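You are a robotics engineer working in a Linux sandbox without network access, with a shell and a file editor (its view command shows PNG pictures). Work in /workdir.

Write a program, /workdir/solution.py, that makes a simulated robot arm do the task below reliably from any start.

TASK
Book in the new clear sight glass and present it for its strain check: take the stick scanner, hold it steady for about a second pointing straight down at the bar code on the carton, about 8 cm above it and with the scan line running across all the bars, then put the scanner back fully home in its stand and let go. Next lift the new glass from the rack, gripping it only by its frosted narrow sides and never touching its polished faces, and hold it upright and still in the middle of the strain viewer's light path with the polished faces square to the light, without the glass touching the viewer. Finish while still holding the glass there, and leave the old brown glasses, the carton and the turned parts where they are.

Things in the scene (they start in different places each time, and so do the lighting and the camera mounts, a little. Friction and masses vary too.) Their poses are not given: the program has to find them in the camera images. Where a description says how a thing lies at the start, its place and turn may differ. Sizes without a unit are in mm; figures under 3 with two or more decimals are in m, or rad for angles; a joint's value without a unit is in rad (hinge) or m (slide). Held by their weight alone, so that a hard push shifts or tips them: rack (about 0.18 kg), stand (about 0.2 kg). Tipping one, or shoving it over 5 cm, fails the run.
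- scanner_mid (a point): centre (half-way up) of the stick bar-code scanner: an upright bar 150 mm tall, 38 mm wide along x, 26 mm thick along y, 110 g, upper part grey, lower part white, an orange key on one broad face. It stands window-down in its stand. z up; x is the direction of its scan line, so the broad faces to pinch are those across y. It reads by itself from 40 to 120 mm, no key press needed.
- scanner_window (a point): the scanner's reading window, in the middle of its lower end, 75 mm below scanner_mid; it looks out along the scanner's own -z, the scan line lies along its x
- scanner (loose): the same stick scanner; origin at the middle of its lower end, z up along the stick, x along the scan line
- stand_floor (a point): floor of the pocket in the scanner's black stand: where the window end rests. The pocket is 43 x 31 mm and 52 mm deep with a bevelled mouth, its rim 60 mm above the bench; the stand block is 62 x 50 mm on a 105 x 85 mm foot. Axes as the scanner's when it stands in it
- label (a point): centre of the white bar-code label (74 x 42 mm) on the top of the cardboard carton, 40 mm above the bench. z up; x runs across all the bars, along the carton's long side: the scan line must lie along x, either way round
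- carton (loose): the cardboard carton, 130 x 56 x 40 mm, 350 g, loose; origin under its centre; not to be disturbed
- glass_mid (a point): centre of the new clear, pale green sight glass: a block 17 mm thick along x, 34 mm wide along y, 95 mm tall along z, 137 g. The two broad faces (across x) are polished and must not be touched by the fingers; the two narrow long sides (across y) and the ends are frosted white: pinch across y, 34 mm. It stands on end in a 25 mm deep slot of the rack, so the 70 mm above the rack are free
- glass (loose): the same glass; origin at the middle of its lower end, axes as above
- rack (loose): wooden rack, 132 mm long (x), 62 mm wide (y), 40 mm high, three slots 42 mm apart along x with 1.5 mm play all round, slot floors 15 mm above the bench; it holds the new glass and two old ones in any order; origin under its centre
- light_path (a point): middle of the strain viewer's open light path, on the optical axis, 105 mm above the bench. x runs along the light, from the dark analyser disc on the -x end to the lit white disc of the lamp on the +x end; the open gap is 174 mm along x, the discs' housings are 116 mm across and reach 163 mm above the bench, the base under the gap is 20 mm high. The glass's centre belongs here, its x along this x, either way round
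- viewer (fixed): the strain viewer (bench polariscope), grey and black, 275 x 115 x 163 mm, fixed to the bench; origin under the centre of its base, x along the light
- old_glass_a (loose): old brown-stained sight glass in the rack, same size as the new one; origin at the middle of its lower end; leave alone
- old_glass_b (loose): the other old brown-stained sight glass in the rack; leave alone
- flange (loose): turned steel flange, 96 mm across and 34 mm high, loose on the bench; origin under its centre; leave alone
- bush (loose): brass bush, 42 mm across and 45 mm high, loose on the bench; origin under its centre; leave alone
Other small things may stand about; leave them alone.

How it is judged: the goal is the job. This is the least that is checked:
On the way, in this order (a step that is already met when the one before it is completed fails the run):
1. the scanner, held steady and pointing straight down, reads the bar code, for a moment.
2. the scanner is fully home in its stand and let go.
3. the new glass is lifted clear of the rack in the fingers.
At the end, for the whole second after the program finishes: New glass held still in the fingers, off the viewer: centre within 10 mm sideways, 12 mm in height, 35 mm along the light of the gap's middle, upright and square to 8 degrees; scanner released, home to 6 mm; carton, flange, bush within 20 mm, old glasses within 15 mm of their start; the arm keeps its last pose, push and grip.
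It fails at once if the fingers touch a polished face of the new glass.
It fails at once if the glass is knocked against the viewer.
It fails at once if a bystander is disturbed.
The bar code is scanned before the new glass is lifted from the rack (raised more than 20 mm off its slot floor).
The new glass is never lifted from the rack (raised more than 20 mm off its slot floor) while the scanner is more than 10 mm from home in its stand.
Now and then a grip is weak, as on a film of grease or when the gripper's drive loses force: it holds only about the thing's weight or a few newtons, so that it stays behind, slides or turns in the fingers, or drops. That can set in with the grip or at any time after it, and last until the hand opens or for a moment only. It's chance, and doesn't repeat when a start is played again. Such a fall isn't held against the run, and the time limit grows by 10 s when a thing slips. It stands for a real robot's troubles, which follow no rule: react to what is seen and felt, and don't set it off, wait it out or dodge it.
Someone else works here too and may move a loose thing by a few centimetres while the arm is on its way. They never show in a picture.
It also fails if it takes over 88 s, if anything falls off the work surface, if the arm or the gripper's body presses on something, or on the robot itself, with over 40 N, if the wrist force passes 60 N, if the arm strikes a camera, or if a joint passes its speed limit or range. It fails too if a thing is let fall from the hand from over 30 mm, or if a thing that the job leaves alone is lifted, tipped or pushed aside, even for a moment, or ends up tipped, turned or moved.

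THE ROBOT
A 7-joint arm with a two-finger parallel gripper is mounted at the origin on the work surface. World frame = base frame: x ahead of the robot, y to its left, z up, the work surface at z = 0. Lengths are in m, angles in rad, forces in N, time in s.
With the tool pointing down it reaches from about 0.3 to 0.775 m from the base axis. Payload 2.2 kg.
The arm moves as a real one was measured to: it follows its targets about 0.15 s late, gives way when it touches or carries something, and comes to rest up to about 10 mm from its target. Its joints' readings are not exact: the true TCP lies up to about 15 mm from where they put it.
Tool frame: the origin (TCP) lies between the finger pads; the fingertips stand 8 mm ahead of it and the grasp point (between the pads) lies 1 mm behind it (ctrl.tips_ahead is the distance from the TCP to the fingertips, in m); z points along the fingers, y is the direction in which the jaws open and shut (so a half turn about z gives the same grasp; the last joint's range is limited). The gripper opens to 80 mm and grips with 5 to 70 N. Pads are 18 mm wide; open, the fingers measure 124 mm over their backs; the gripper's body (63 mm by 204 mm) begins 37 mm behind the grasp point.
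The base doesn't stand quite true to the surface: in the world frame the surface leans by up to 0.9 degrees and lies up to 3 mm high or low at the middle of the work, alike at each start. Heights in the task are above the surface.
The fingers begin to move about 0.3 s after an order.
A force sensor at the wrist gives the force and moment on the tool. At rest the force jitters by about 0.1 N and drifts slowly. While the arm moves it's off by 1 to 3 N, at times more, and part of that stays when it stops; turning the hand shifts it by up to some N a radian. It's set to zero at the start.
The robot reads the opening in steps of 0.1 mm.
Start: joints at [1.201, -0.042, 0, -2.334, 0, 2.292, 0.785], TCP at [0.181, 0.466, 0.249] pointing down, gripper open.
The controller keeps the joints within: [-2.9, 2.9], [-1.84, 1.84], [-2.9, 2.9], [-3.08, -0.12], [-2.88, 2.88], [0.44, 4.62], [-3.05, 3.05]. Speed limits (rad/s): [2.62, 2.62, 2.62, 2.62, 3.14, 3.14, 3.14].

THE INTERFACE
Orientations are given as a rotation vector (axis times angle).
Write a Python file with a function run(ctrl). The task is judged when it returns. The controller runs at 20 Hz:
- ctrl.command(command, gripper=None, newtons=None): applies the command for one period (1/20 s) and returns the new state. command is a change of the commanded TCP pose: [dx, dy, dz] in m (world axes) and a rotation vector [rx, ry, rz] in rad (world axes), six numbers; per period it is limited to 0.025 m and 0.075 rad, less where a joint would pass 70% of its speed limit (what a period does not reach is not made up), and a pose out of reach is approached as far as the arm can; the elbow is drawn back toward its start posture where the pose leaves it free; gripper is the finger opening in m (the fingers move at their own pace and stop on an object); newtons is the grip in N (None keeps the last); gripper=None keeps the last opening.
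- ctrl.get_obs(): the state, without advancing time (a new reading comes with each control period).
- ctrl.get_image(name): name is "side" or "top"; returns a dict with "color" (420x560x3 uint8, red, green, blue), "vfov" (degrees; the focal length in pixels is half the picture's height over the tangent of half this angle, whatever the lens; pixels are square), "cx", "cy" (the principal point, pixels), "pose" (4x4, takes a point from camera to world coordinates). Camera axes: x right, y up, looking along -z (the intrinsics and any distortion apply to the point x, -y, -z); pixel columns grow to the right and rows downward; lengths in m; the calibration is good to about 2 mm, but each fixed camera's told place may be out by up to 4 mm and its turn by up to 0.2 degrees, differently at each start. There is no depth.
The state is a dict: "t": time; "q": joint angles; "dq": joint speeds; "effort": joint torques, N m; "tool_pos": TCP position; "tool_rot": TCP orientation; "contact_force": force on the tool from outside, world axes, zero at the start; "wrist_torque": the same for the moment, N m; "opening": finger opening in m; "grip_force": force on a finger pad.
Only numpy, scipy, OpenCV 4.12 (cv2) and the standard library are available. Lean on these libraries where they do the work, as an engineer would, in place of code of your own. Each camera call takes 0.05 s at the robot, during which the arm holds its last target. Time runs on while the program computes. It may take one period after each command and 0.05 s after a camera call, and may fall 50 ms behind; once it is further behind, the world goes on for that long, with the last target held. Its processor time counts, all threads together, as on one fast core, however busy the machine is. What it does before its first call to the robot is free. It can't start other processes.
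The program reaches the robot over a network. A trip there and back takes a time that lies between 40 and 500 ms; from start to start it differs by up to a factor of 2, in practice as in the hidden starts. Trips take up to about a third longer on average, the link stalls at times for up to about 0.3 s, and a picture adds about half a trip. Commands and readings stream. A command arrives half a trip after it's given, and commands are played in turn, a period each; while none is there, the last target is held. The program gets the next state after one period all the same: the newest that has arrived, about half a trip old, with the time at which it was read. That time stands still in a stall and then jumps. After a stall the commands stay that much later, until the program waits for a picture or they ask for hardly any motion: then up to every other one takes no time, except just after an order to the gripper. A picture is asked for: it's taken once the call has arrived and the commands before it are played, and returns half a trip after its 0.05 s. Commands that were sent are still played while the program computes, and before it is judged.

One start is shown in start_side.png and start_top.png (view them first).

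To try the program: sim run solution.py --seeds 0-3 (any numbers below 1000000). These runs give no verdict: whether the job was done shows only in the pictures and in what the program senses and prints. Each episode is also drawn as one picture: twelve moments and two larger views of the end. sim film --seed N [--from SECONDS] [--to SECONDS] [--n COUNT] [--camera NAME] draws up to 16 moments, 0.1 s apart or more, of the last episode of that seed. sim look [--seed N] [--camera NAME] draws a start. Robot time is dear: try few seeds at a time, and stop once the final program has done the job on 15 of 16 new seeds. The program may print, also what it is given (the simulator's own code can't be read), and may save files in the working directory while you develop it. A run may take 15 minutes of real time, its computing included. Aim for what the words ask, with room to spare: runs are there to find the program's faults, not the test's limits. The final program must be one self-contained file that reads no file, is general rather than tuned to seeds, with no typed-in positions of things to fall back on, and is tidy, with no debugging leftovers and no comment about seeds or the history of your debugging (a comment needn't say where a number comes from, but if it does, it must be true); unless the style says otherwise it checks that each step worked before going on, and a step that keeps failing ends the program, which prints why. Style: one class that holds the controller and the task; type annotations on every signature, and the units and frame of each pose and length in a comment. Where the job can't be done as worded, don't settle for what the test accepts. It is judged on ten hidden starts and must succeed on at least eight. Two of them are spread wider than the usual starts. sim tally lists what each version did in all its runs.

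View /workdir/start_side.png

View /workdir/start_top.png

```bash
cd /workdir; ls -la; sim --help; sim run --help; sim look --help; nproc; python3 -c "import cv2,scipy,numpy;print(cv2.__version__,scipy.__version__,numpy.__version__)"; pip list 2>/dev/null
```

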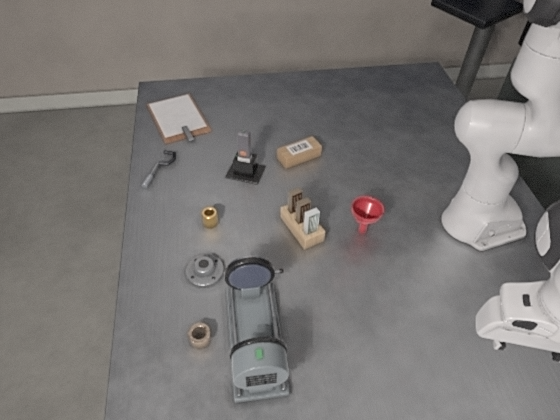

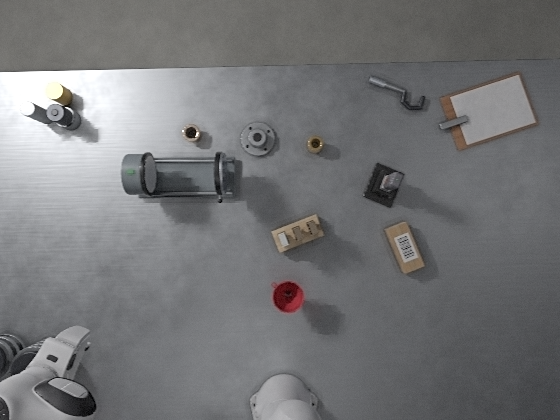

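```text
total 596
drwxr-xr-x  3 agent agent   4096 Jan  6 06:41 .
drwxr-xr-x 23 root  root    4096 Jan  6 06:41 ..
drwxr-xr-x  2 agent agent   4096 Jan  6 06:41 pics
-rw-r--r--  1 agent agent 295804 Jan  1  1970 start_side.png
-rw-r--r--  1 agent agent 295501 Jan  1  1970 start_top.png
usage: sim [-h] {run,look,film,tally} ...

positional arguments:
  {run,look,film,tally}

options:
  -h, --help            show this help message and exit
usage: sim run [-h] [--seeds SEEDS] [--film] program

positional arguments:
  program

options:
  -h, --help     show this help message and exit
  --seeds SEEDS
  --film
usage: sim look [-h] [--seed SEED] [--camera CAMERA]

options:
  -h, --help       show this help message and exit
  --seed SEED
  --camera CAMERA
4
4.12.0 1.16.1 2.3.5
```

```bash
cd /workdir; sim film --help; sim tally; for s in 0 1 2 3 4 5; do sim look --seed $s; done; ls -la pics
```

```text
usage: sim film [-h] [--seed SEED] [--from START] [--to STOP] [--n N]
                [--camera CAMERA]

options:
  -h, --help       show this help message and exit
  --seed SEED
  --from START
  --to STOP
  --n N
  --camera CAMERA
no runs yet
picture: /workdir/pics/look_1.png
picture: /workdir/pics/look_2.png
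picture: /workdir/pics/look_3.png
picture: /workdir/pics/look_4.png
picture: /workdir/pics/look_5.png
picture: /workdir/pics/look_6.png
total 1756
drwxr-xr-x 2 agent agent   4096 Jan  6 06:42 .
drwxr-xr-x 3 agent agent   4096 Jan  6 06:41 ..
-rw-r--r-- 1 agent agent 298357 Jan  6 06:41 look_1.png
-rw-r--r-- 1 agent agent 301342 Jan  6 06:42 look_2.png
-rw-r--r-- 1 agent agent 294167 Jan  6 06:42 look_3.png
-rw-r--r-- 1 agent agent 298318 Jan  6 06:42 look_4.png
-rw-r--r-- 1 agent agent 294019 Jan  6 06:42 look_5.png
-rw-r--r-- 1 agent agent 298830 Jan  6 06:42 look_6.png
```

```bash
cd /workdir; mkdir -p dev data; cat > dev/cap.py <<'E'
import numpy as np, pickle, time, os
def run(ctrl):
    o=ctrl.get_obs(); print(o, ctrl.tips_ahead, [a for a in dir(ctrl) if not a.startswith('_')])
    d={'obs':o}
    for n in ('top','side'):
        d[n]=[ctrl.get_image(n) for i in range(2)]
        print(n,{k:v for k,v in d[n][0].items() if k!='color'}, ctrl.get_obs()['t'])
    k=len([f for f in os.listdir('/workdir/data') if f.startswith('cap')])
    pickle.dump(d,open('/workdir/data/cap%d.pkl'%k,'wb'))
E
time sim run dev/cap.py --seeds 0-1; ls data pics
```

```text
seed 0: ran (1.83 s)
  peaks (forces smoothed over 0.04 s; joint_speed as a share of its limit): {'wrist_N': 0.05, 'joint_speed': 0.0}
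  printed:
    {'t': 0.0, 'q': array([ 1.20089072e+00, -4.23717410e-02,  1.17666830e-04, -2.33634114e+00,
           -1.72215705e-07,  2.29235400e+00,  7.85417506e-01]), 'dq': array([-1.29523712e-03, -3.20633575e-04, -1.17290660e-03,  5.35000258e-04,
            4.37773174e-04,  1.89319065e-03,  7.86618486e-05]), 'effort': array([  0.39063874, -27.01063772,   0.37697918,  21.08139289,
             0.45983502,   2.37913287,   0.0485329 ]), 'tool_pos': array([0.18041421, 0.4654405 , 0.24860168]), 'tool_rot': array([ 2.59123462e+00,  1.77463860e+00, -2.08837440e-03]), 'contact_force': array([0., 0., 0.]), 'wrist_torque': array([-0.00266473, -0.00172365, -0.00400818]), 'grip_force': 0.0, 'opening': 0.08054599999999999} 0.008 ['MotionError', 'command', 'get_image', 'get_obs', 'tips_ahead']
    top {'vfov': 51.23866209177354, 'cx': 278.87790286438286, 'cy': 204.52489817780204, 'pose': array([[-0.00600202,  0.99569271, -0.09252028,  0.45061925],
           [-0.99994692, -0.00520125,  0.00889377,  0.004519  ],
           [ 0.00837424,  0.09256875,  0.99567108,  1.22294997],
           [ 0.        ,  0.        ,  0.        ,  1.        ]])} 0.2417
    side {'vfov': 49.58898096693244, 'cx': 278.2202162235853, 'cy': 216.08949344351586, 'pose': array([[-9.92928347e-01, -8.96364783e-02,  7.78370105e-02,
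             6.46859847e-01],
           [ 1.18712602e-01, -7.45361883e-01,  6.56005321e-01,
             7.43258244e-01],
           [-7.85266041e-04,  6.60606513e-01,  7.50731922e-01,
             9.43714991e-01],
           [ 0.00000000e+00,  0.00000000e+00,  0.00000000e+00,
             1.00000000e+00]])} 0.5083
seed 1: ran (1.94 s)
  peaks (forces smoothed over 0.04 s; joint_speed as a share of its limit): {'wrist_N': 0.05, 'joint_speed': 0.0}
  printed:
    {'t': 0.0, 'q': array([ 1.20090192e+00, -4.23614709e-02,  1.02038564e-04, -2.33635230e+00,
            2.99344341e-06,  2.29238364e+00,  7.85395356e-01]), 'dq': array([-0.00109875,  0.00017837,  0.00139063,  0.0016974 ,  0.00060644,
            0.00087328,  0.00046361]), 'effort': array([  0.39198349, -27.00063149,   0.38178953,  21.09330418,
             0.46874844,   2.38297596,   0.04837623]), 'tool_pos': array([0.18041624, 0.46544068, 0.24859436]), 'tool_rot': array([ 2.59122665e+00,  1.77466293e+00, -2.08044831e-03]), 'contact_force': array([0., 0., 0.]), 'wrist_torque': array([ 0.00395531, -0.00904958,  0.00267741]), 'grip_force': 0.0, 'opening': 0.08054599999999999} 0.008 ['MotionError', 'command', 'get_image', 'get_obs', 'tips_ahead']
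    top {'vfov': 51.23866209177354, 'cx': 278.87790286438286, 'cy': 204.52489817780204, 'pose': array([[-0.02021994,  0.99457023, -0.10208433,  0.4352821 ],
           [-0.9997844 , -0.01963162,  0.00676451,  0.0144762 ],
           [ 0.0047237 ,  0.1021991 ,  0.99475275,  1.24533055],
           [ 0.        ,  0.        ,  0.        ,  1.        ]])} 0.2833
    side {'vfov': 49.58898096693244, 'cx': 278.2202162235853, 'cy': 216.08949344351586, 'pose': array([[-0.98753554, -0.13577716,  0.07961229,  0.64617954],
           [ 0.15468006, -0.74363176,  0.65045053,  0.75788267],
           [-0.0291141 ,  0.65465745,  0.75536481,  0.95779465],
           [ 0.        ,  0.        ,  0.        ,  1.        ]])} 0.6083
2 run
data:
cap0.pkl
cap1.pkl

pics:
look_1.png
look_2.png
look_3.png
look_4.png
look_5.png
look_6.png

real	0m4.304s
user	0m0.030s
sys	0m0.004s
```

```bash
cd /workdir; sim run dev/cap.py --seeds 2-13 | grep -E "^seed"; cat > dev/mont.py <<'E'
import pickle,cv2,numpy as np,sys
ims=[]
for k in range(14):
    d=pickle.load(open(f'data/cap{k}.pkl','rb'))
    ims.append(np.hstack([d['top'][0]['color'],d['side'][0]['color']])[...,::-1])
    print(k,d['top'][0]['pose'][:3,3].round(3),d['side'][0]['pose'][:3,3].round(3), np.std(d['top'][0]['color'].astype(float)-d['top'][1]['color']))
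cv2.imwrite('data/m0.png',np.vstack([np.hstack(ims[i:i+2]) for i in (0,2,4,6)]))
cv2.imwrite('data/m1.png',np.vstack([np.hstack(ims[i:i+2]) for i in (8,10,12)]))
E
python3 dev/mont.py
```

View /workdir/data/m0.png

View /workdir/data/m1.png

```text
seed 2: ran (1.82 s)
seed 3: ran (1.87 s)
seed 4: ran (1.78 s)
seed 5: ran (1.77 s)
seed 6: ran (1.77 s)
seed 7: ran (1.91 s)
seed 8: ran (1.77 s)
seed 9: ran (1.88 s)
seed 10: ran (1.92 s)
seed 11: ran (1.99 s)
seed 12: ran (1.92 s)
seed 13: ran (1.77 s)
0 [0.451 0.005 1.223] [0.647 0.743 0.944] 3.2618611025381865
1 [0.435 0.014 1.245] [0.646 0.758 0.958] 2.5174122281225766
2 [0.445 0.032 1.248] [0.642 0.761 0.979] 3.1436046335412096
3 [0.436 0.002 1.25 ] [0.662 0.732 0.973] 3.119460440518725
4 [0.458 0.015 1.25 ] [0.626 0.765 0.943] 3.2543175780941613
5 [0.444 0.027 1.237] [0.63  0.755 0.962] 2.7881889111787044
6 [0.472 0.    1.238] [0.648 0.742 0.955] 3.036360150036728
7 [0.433 0.006 1.229] [0.629 0.738 0.963] 3.2010334781665515
8 [0.466 0.025 1.24 ] [0.662 0.746 0.981] 3.585713579096064
9 [0.443 0.013 1.249] [0.66  0.759 0.967] 3.0335835952247
10 [0.471 0.007 1.256] [0.664 0.761 0.982] 3.135148573801902
11 [0.442 0.007 1.255] [0.652 0.742 0.984] 3.1907327649541486
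12 [0.455 0.021 1.239] [0.63  0.761 0.974] 2.380125972134907
13 [0.468 0.012 1.251] [0.633 0.75  0.972] 3.1674623350986497
```

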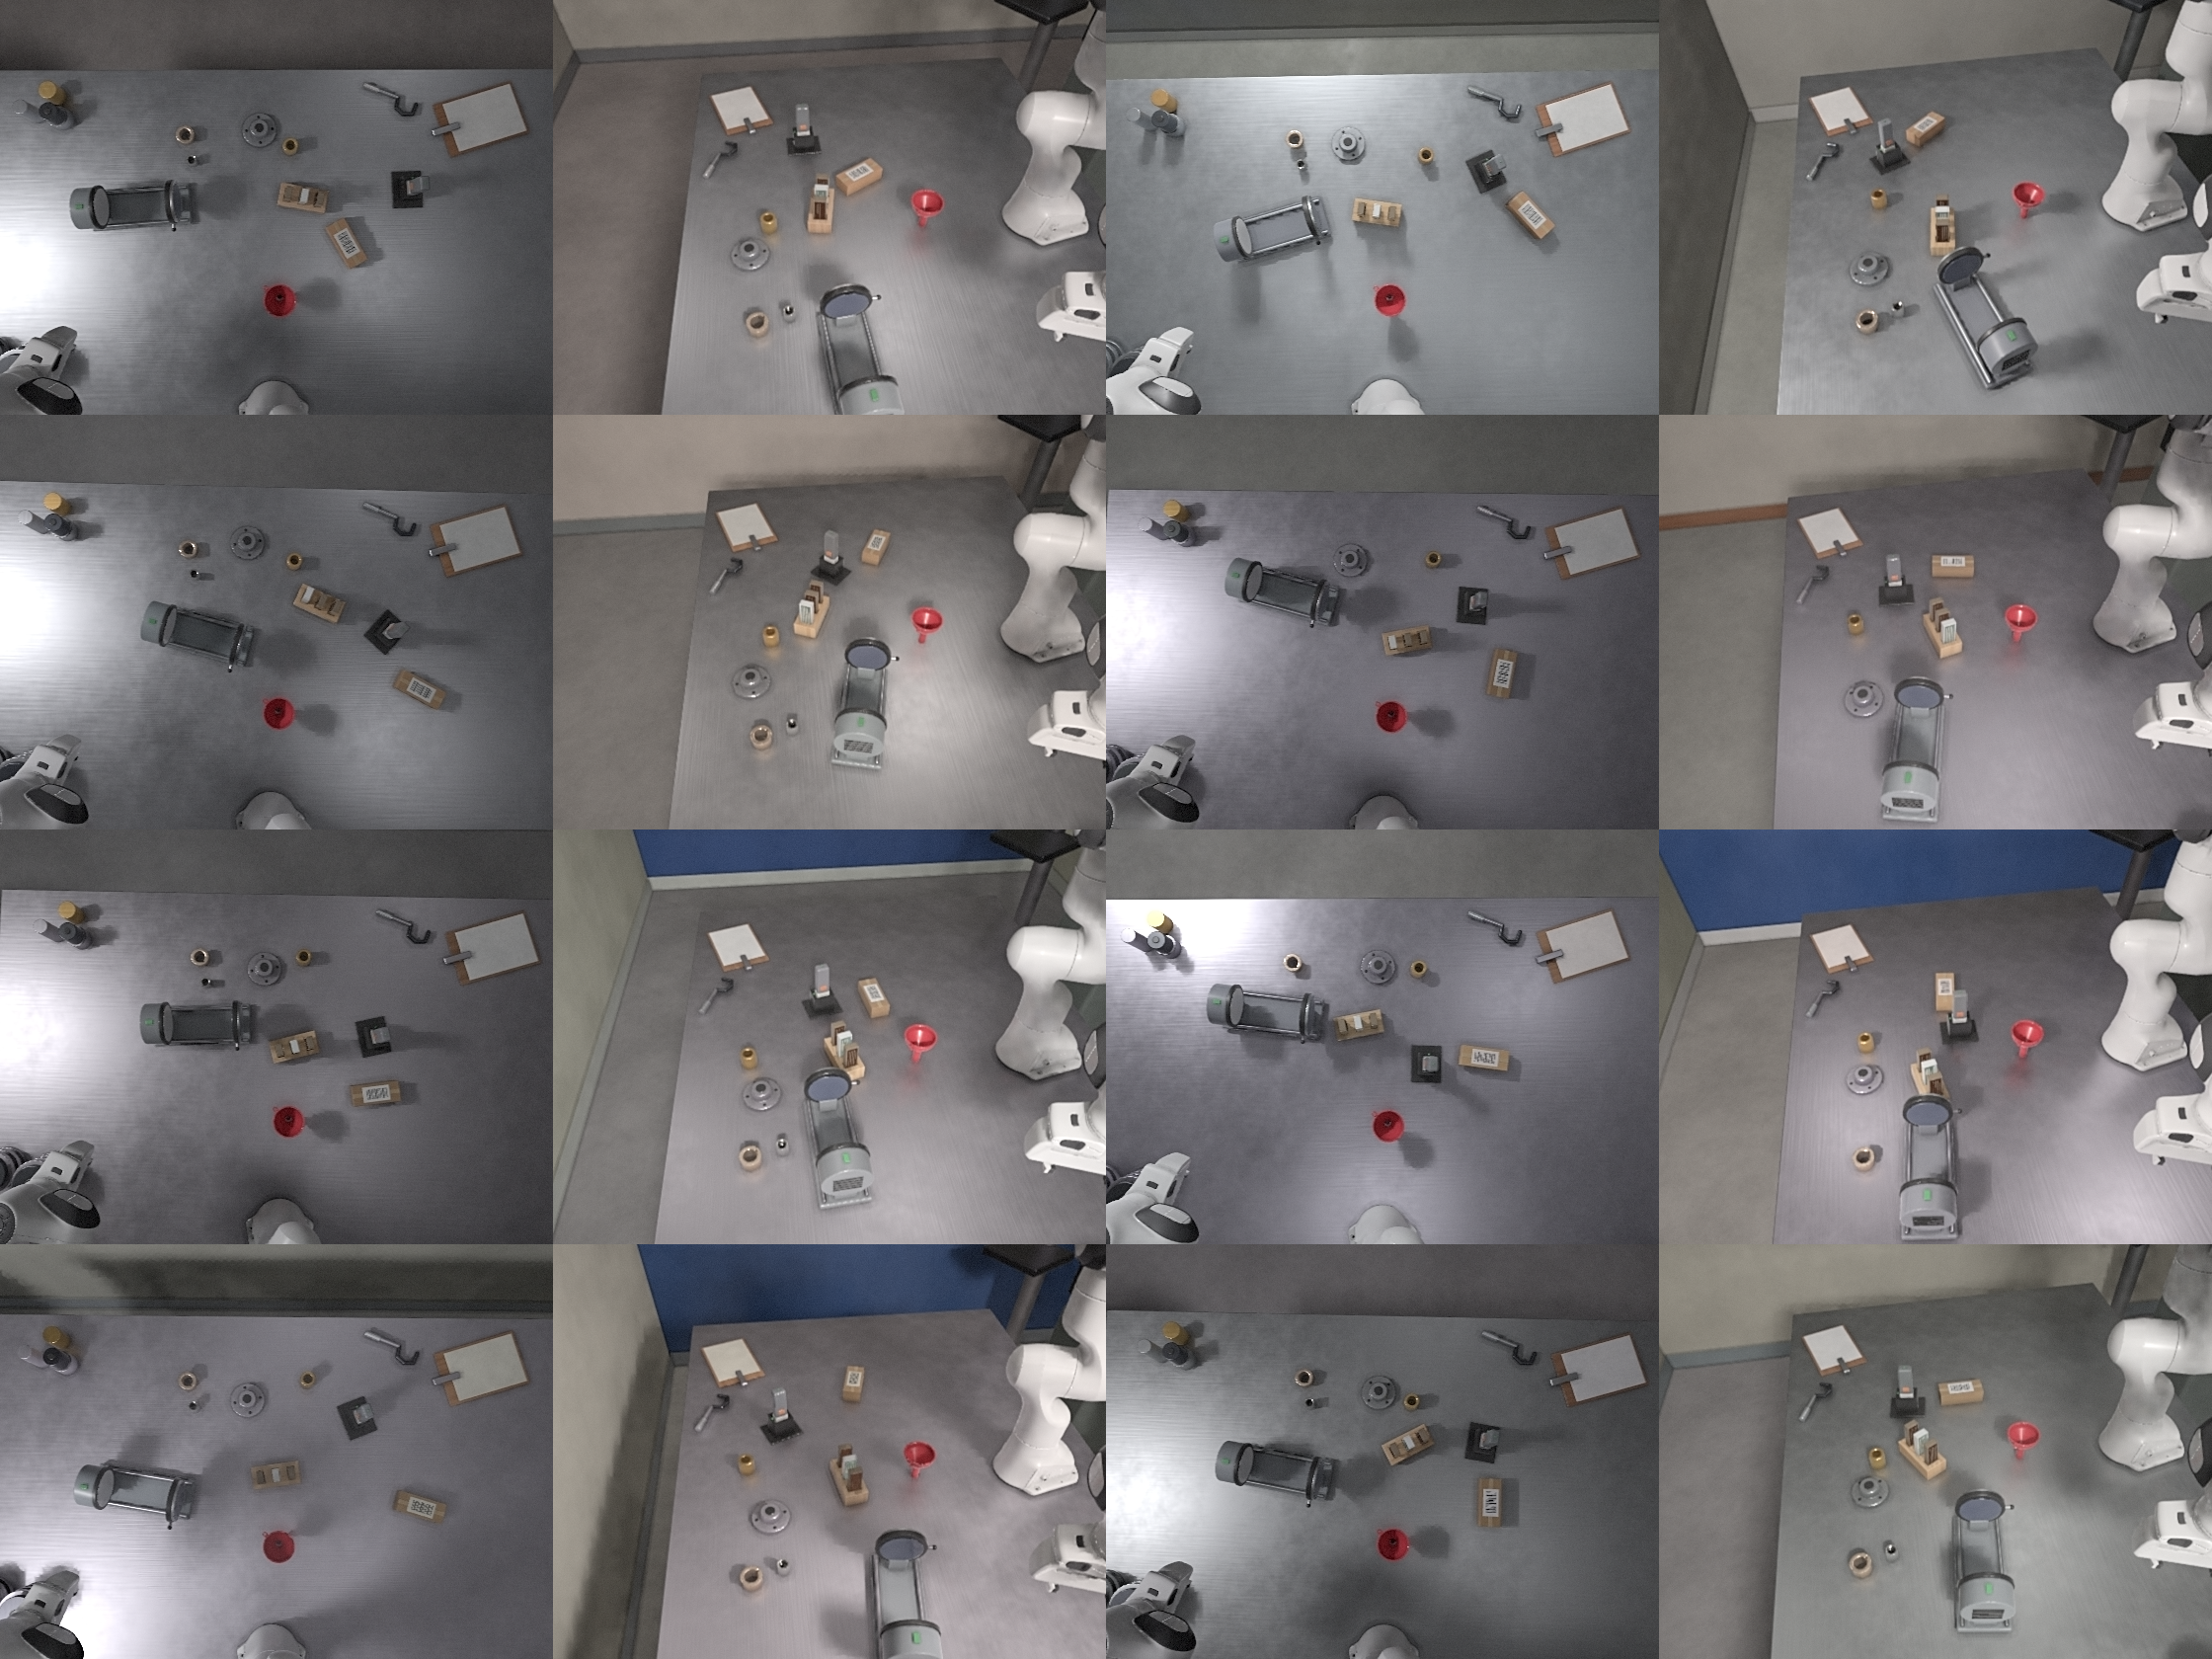

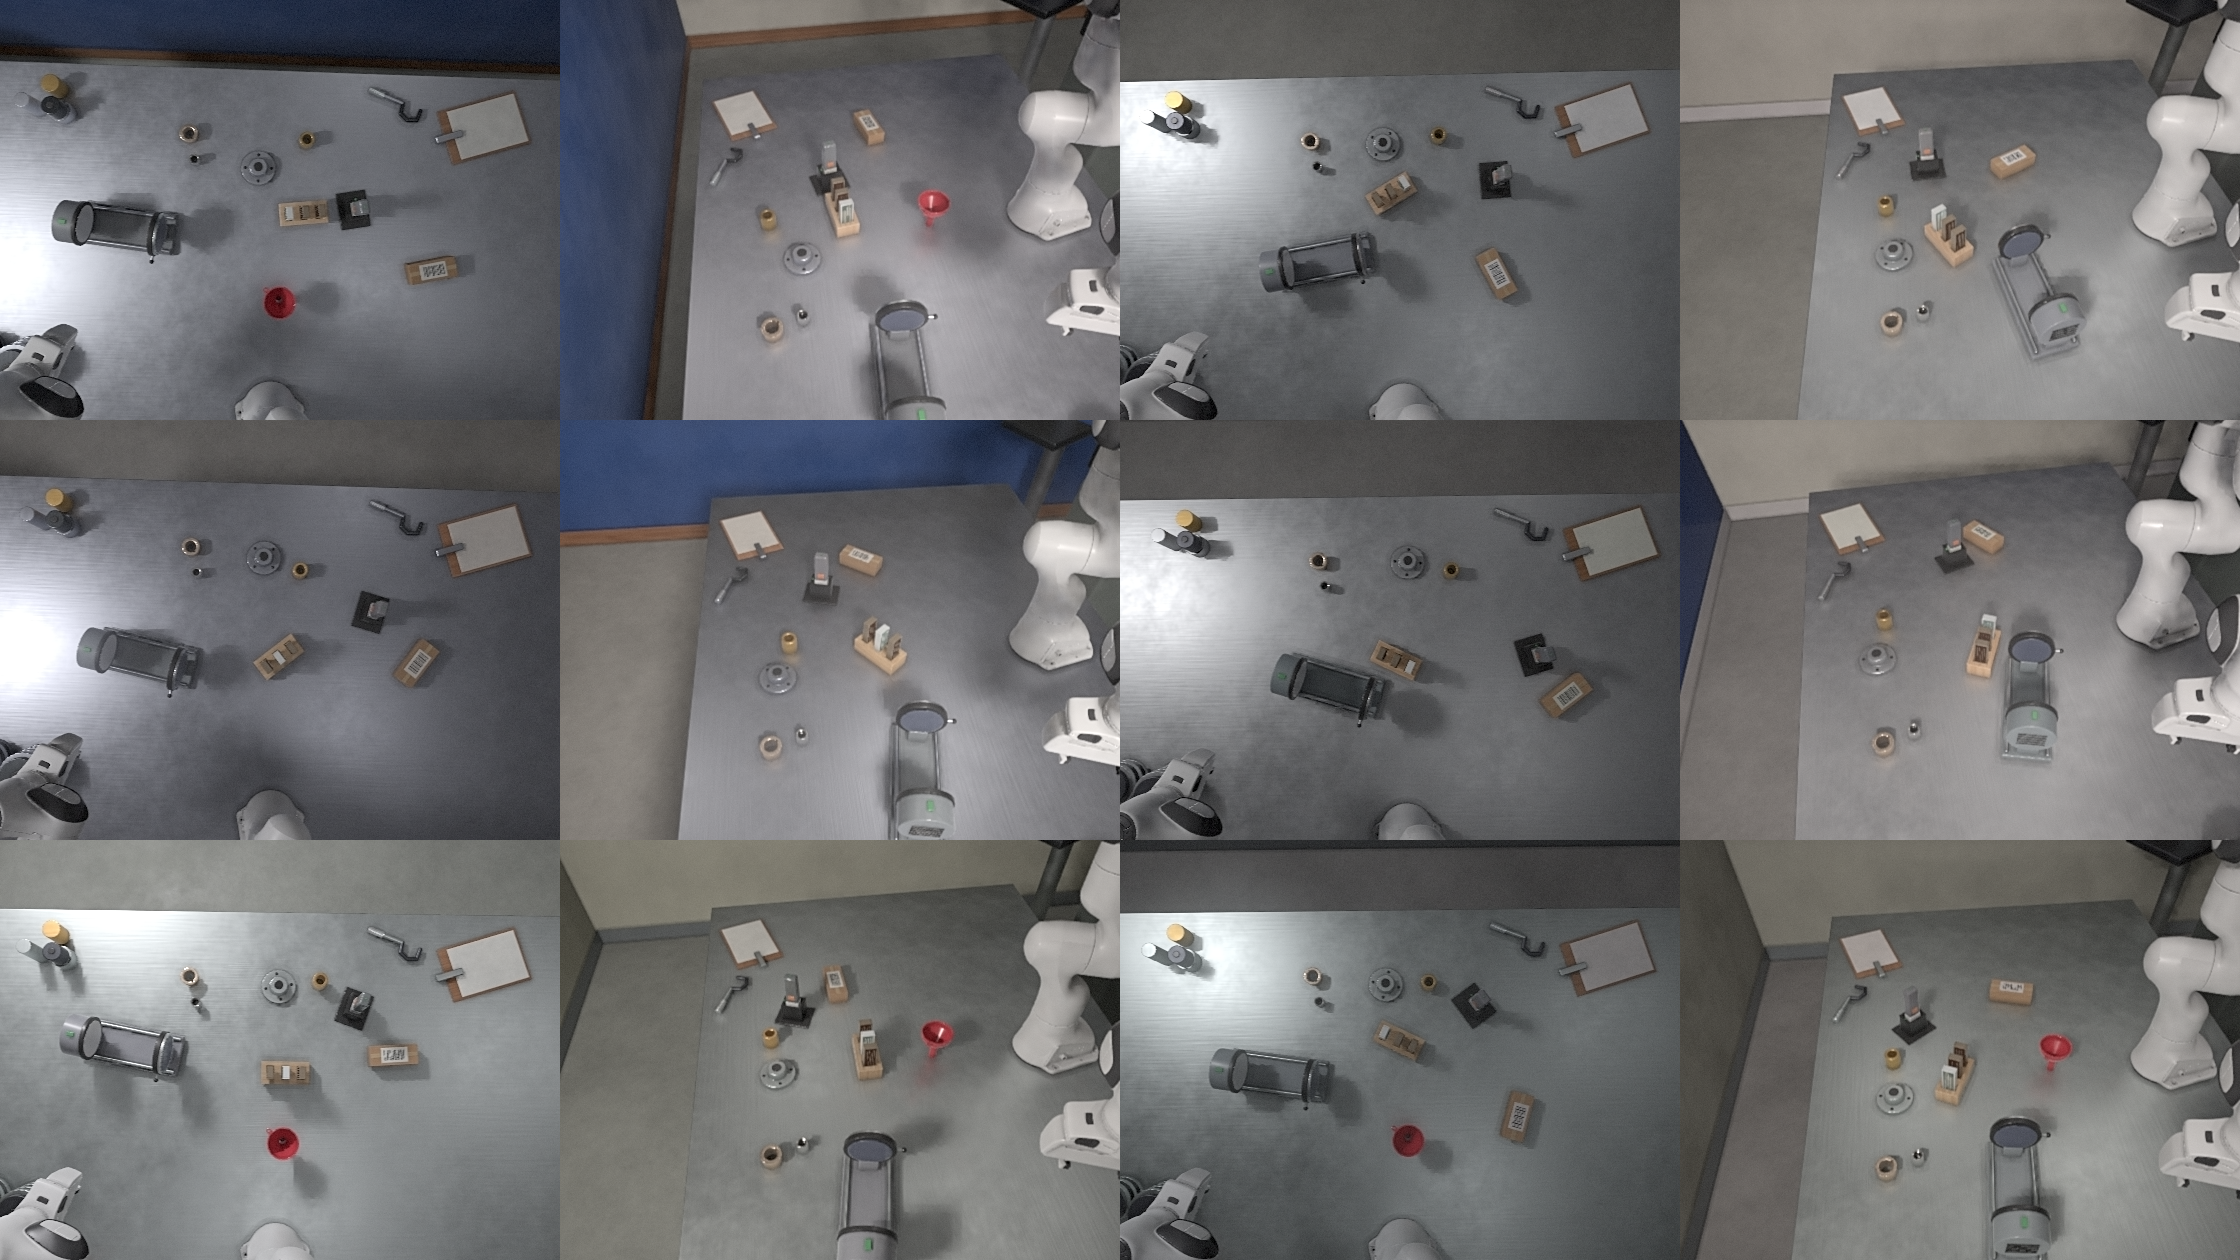

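```bash
cd /workdir; cat > dev/zoom.py <<'E'
import pickle,cv2,numpy as np,sys
def crop(k,cam,x,y,w,h,s):
    d=pickle.load(open(f'data/cap{k}.pkl','rb'))
    im=np.mean([i['color'] for i in d[cam]],0)[y:y+h,x:x+w,::-1]
    im=np.clip(im*1.3,0,255).astype(np.uint8)
    return cv2.resize(im,None,fx=s,fy=s,interpolation=cv2.INTER_CUBIC)
a=np.hstack([crop(1,'top',100,180,130,100,7),crop(1,'top',235,130,230,100,7)[:,:1200]])
b=np.hstack([crop(1,'top',360,140,110,110,7),crop(1,'side',190,100,110,110,7),crop(1,'side',235,185,110,110,7)[:,:570]])
cv2.imwrite('data/z.png',np.vstack([a,b]))
a=np.hstack([crop(2,'side',270,210,110,160,6),crop(1,'side',270,240,110,160,6),crop(2,'side',220,100,110,160,6)])
b=np.hstack([crop(2,'top',130,170,165,100,6),crop(2,'top',280,160,165,100,6)])
cv2.imwrite('data/z2.png',np.vstack([a,b]))
E
python3 dev/zoom.py
```

View /workdir/data/z.png

View /workdir/data/z2.png

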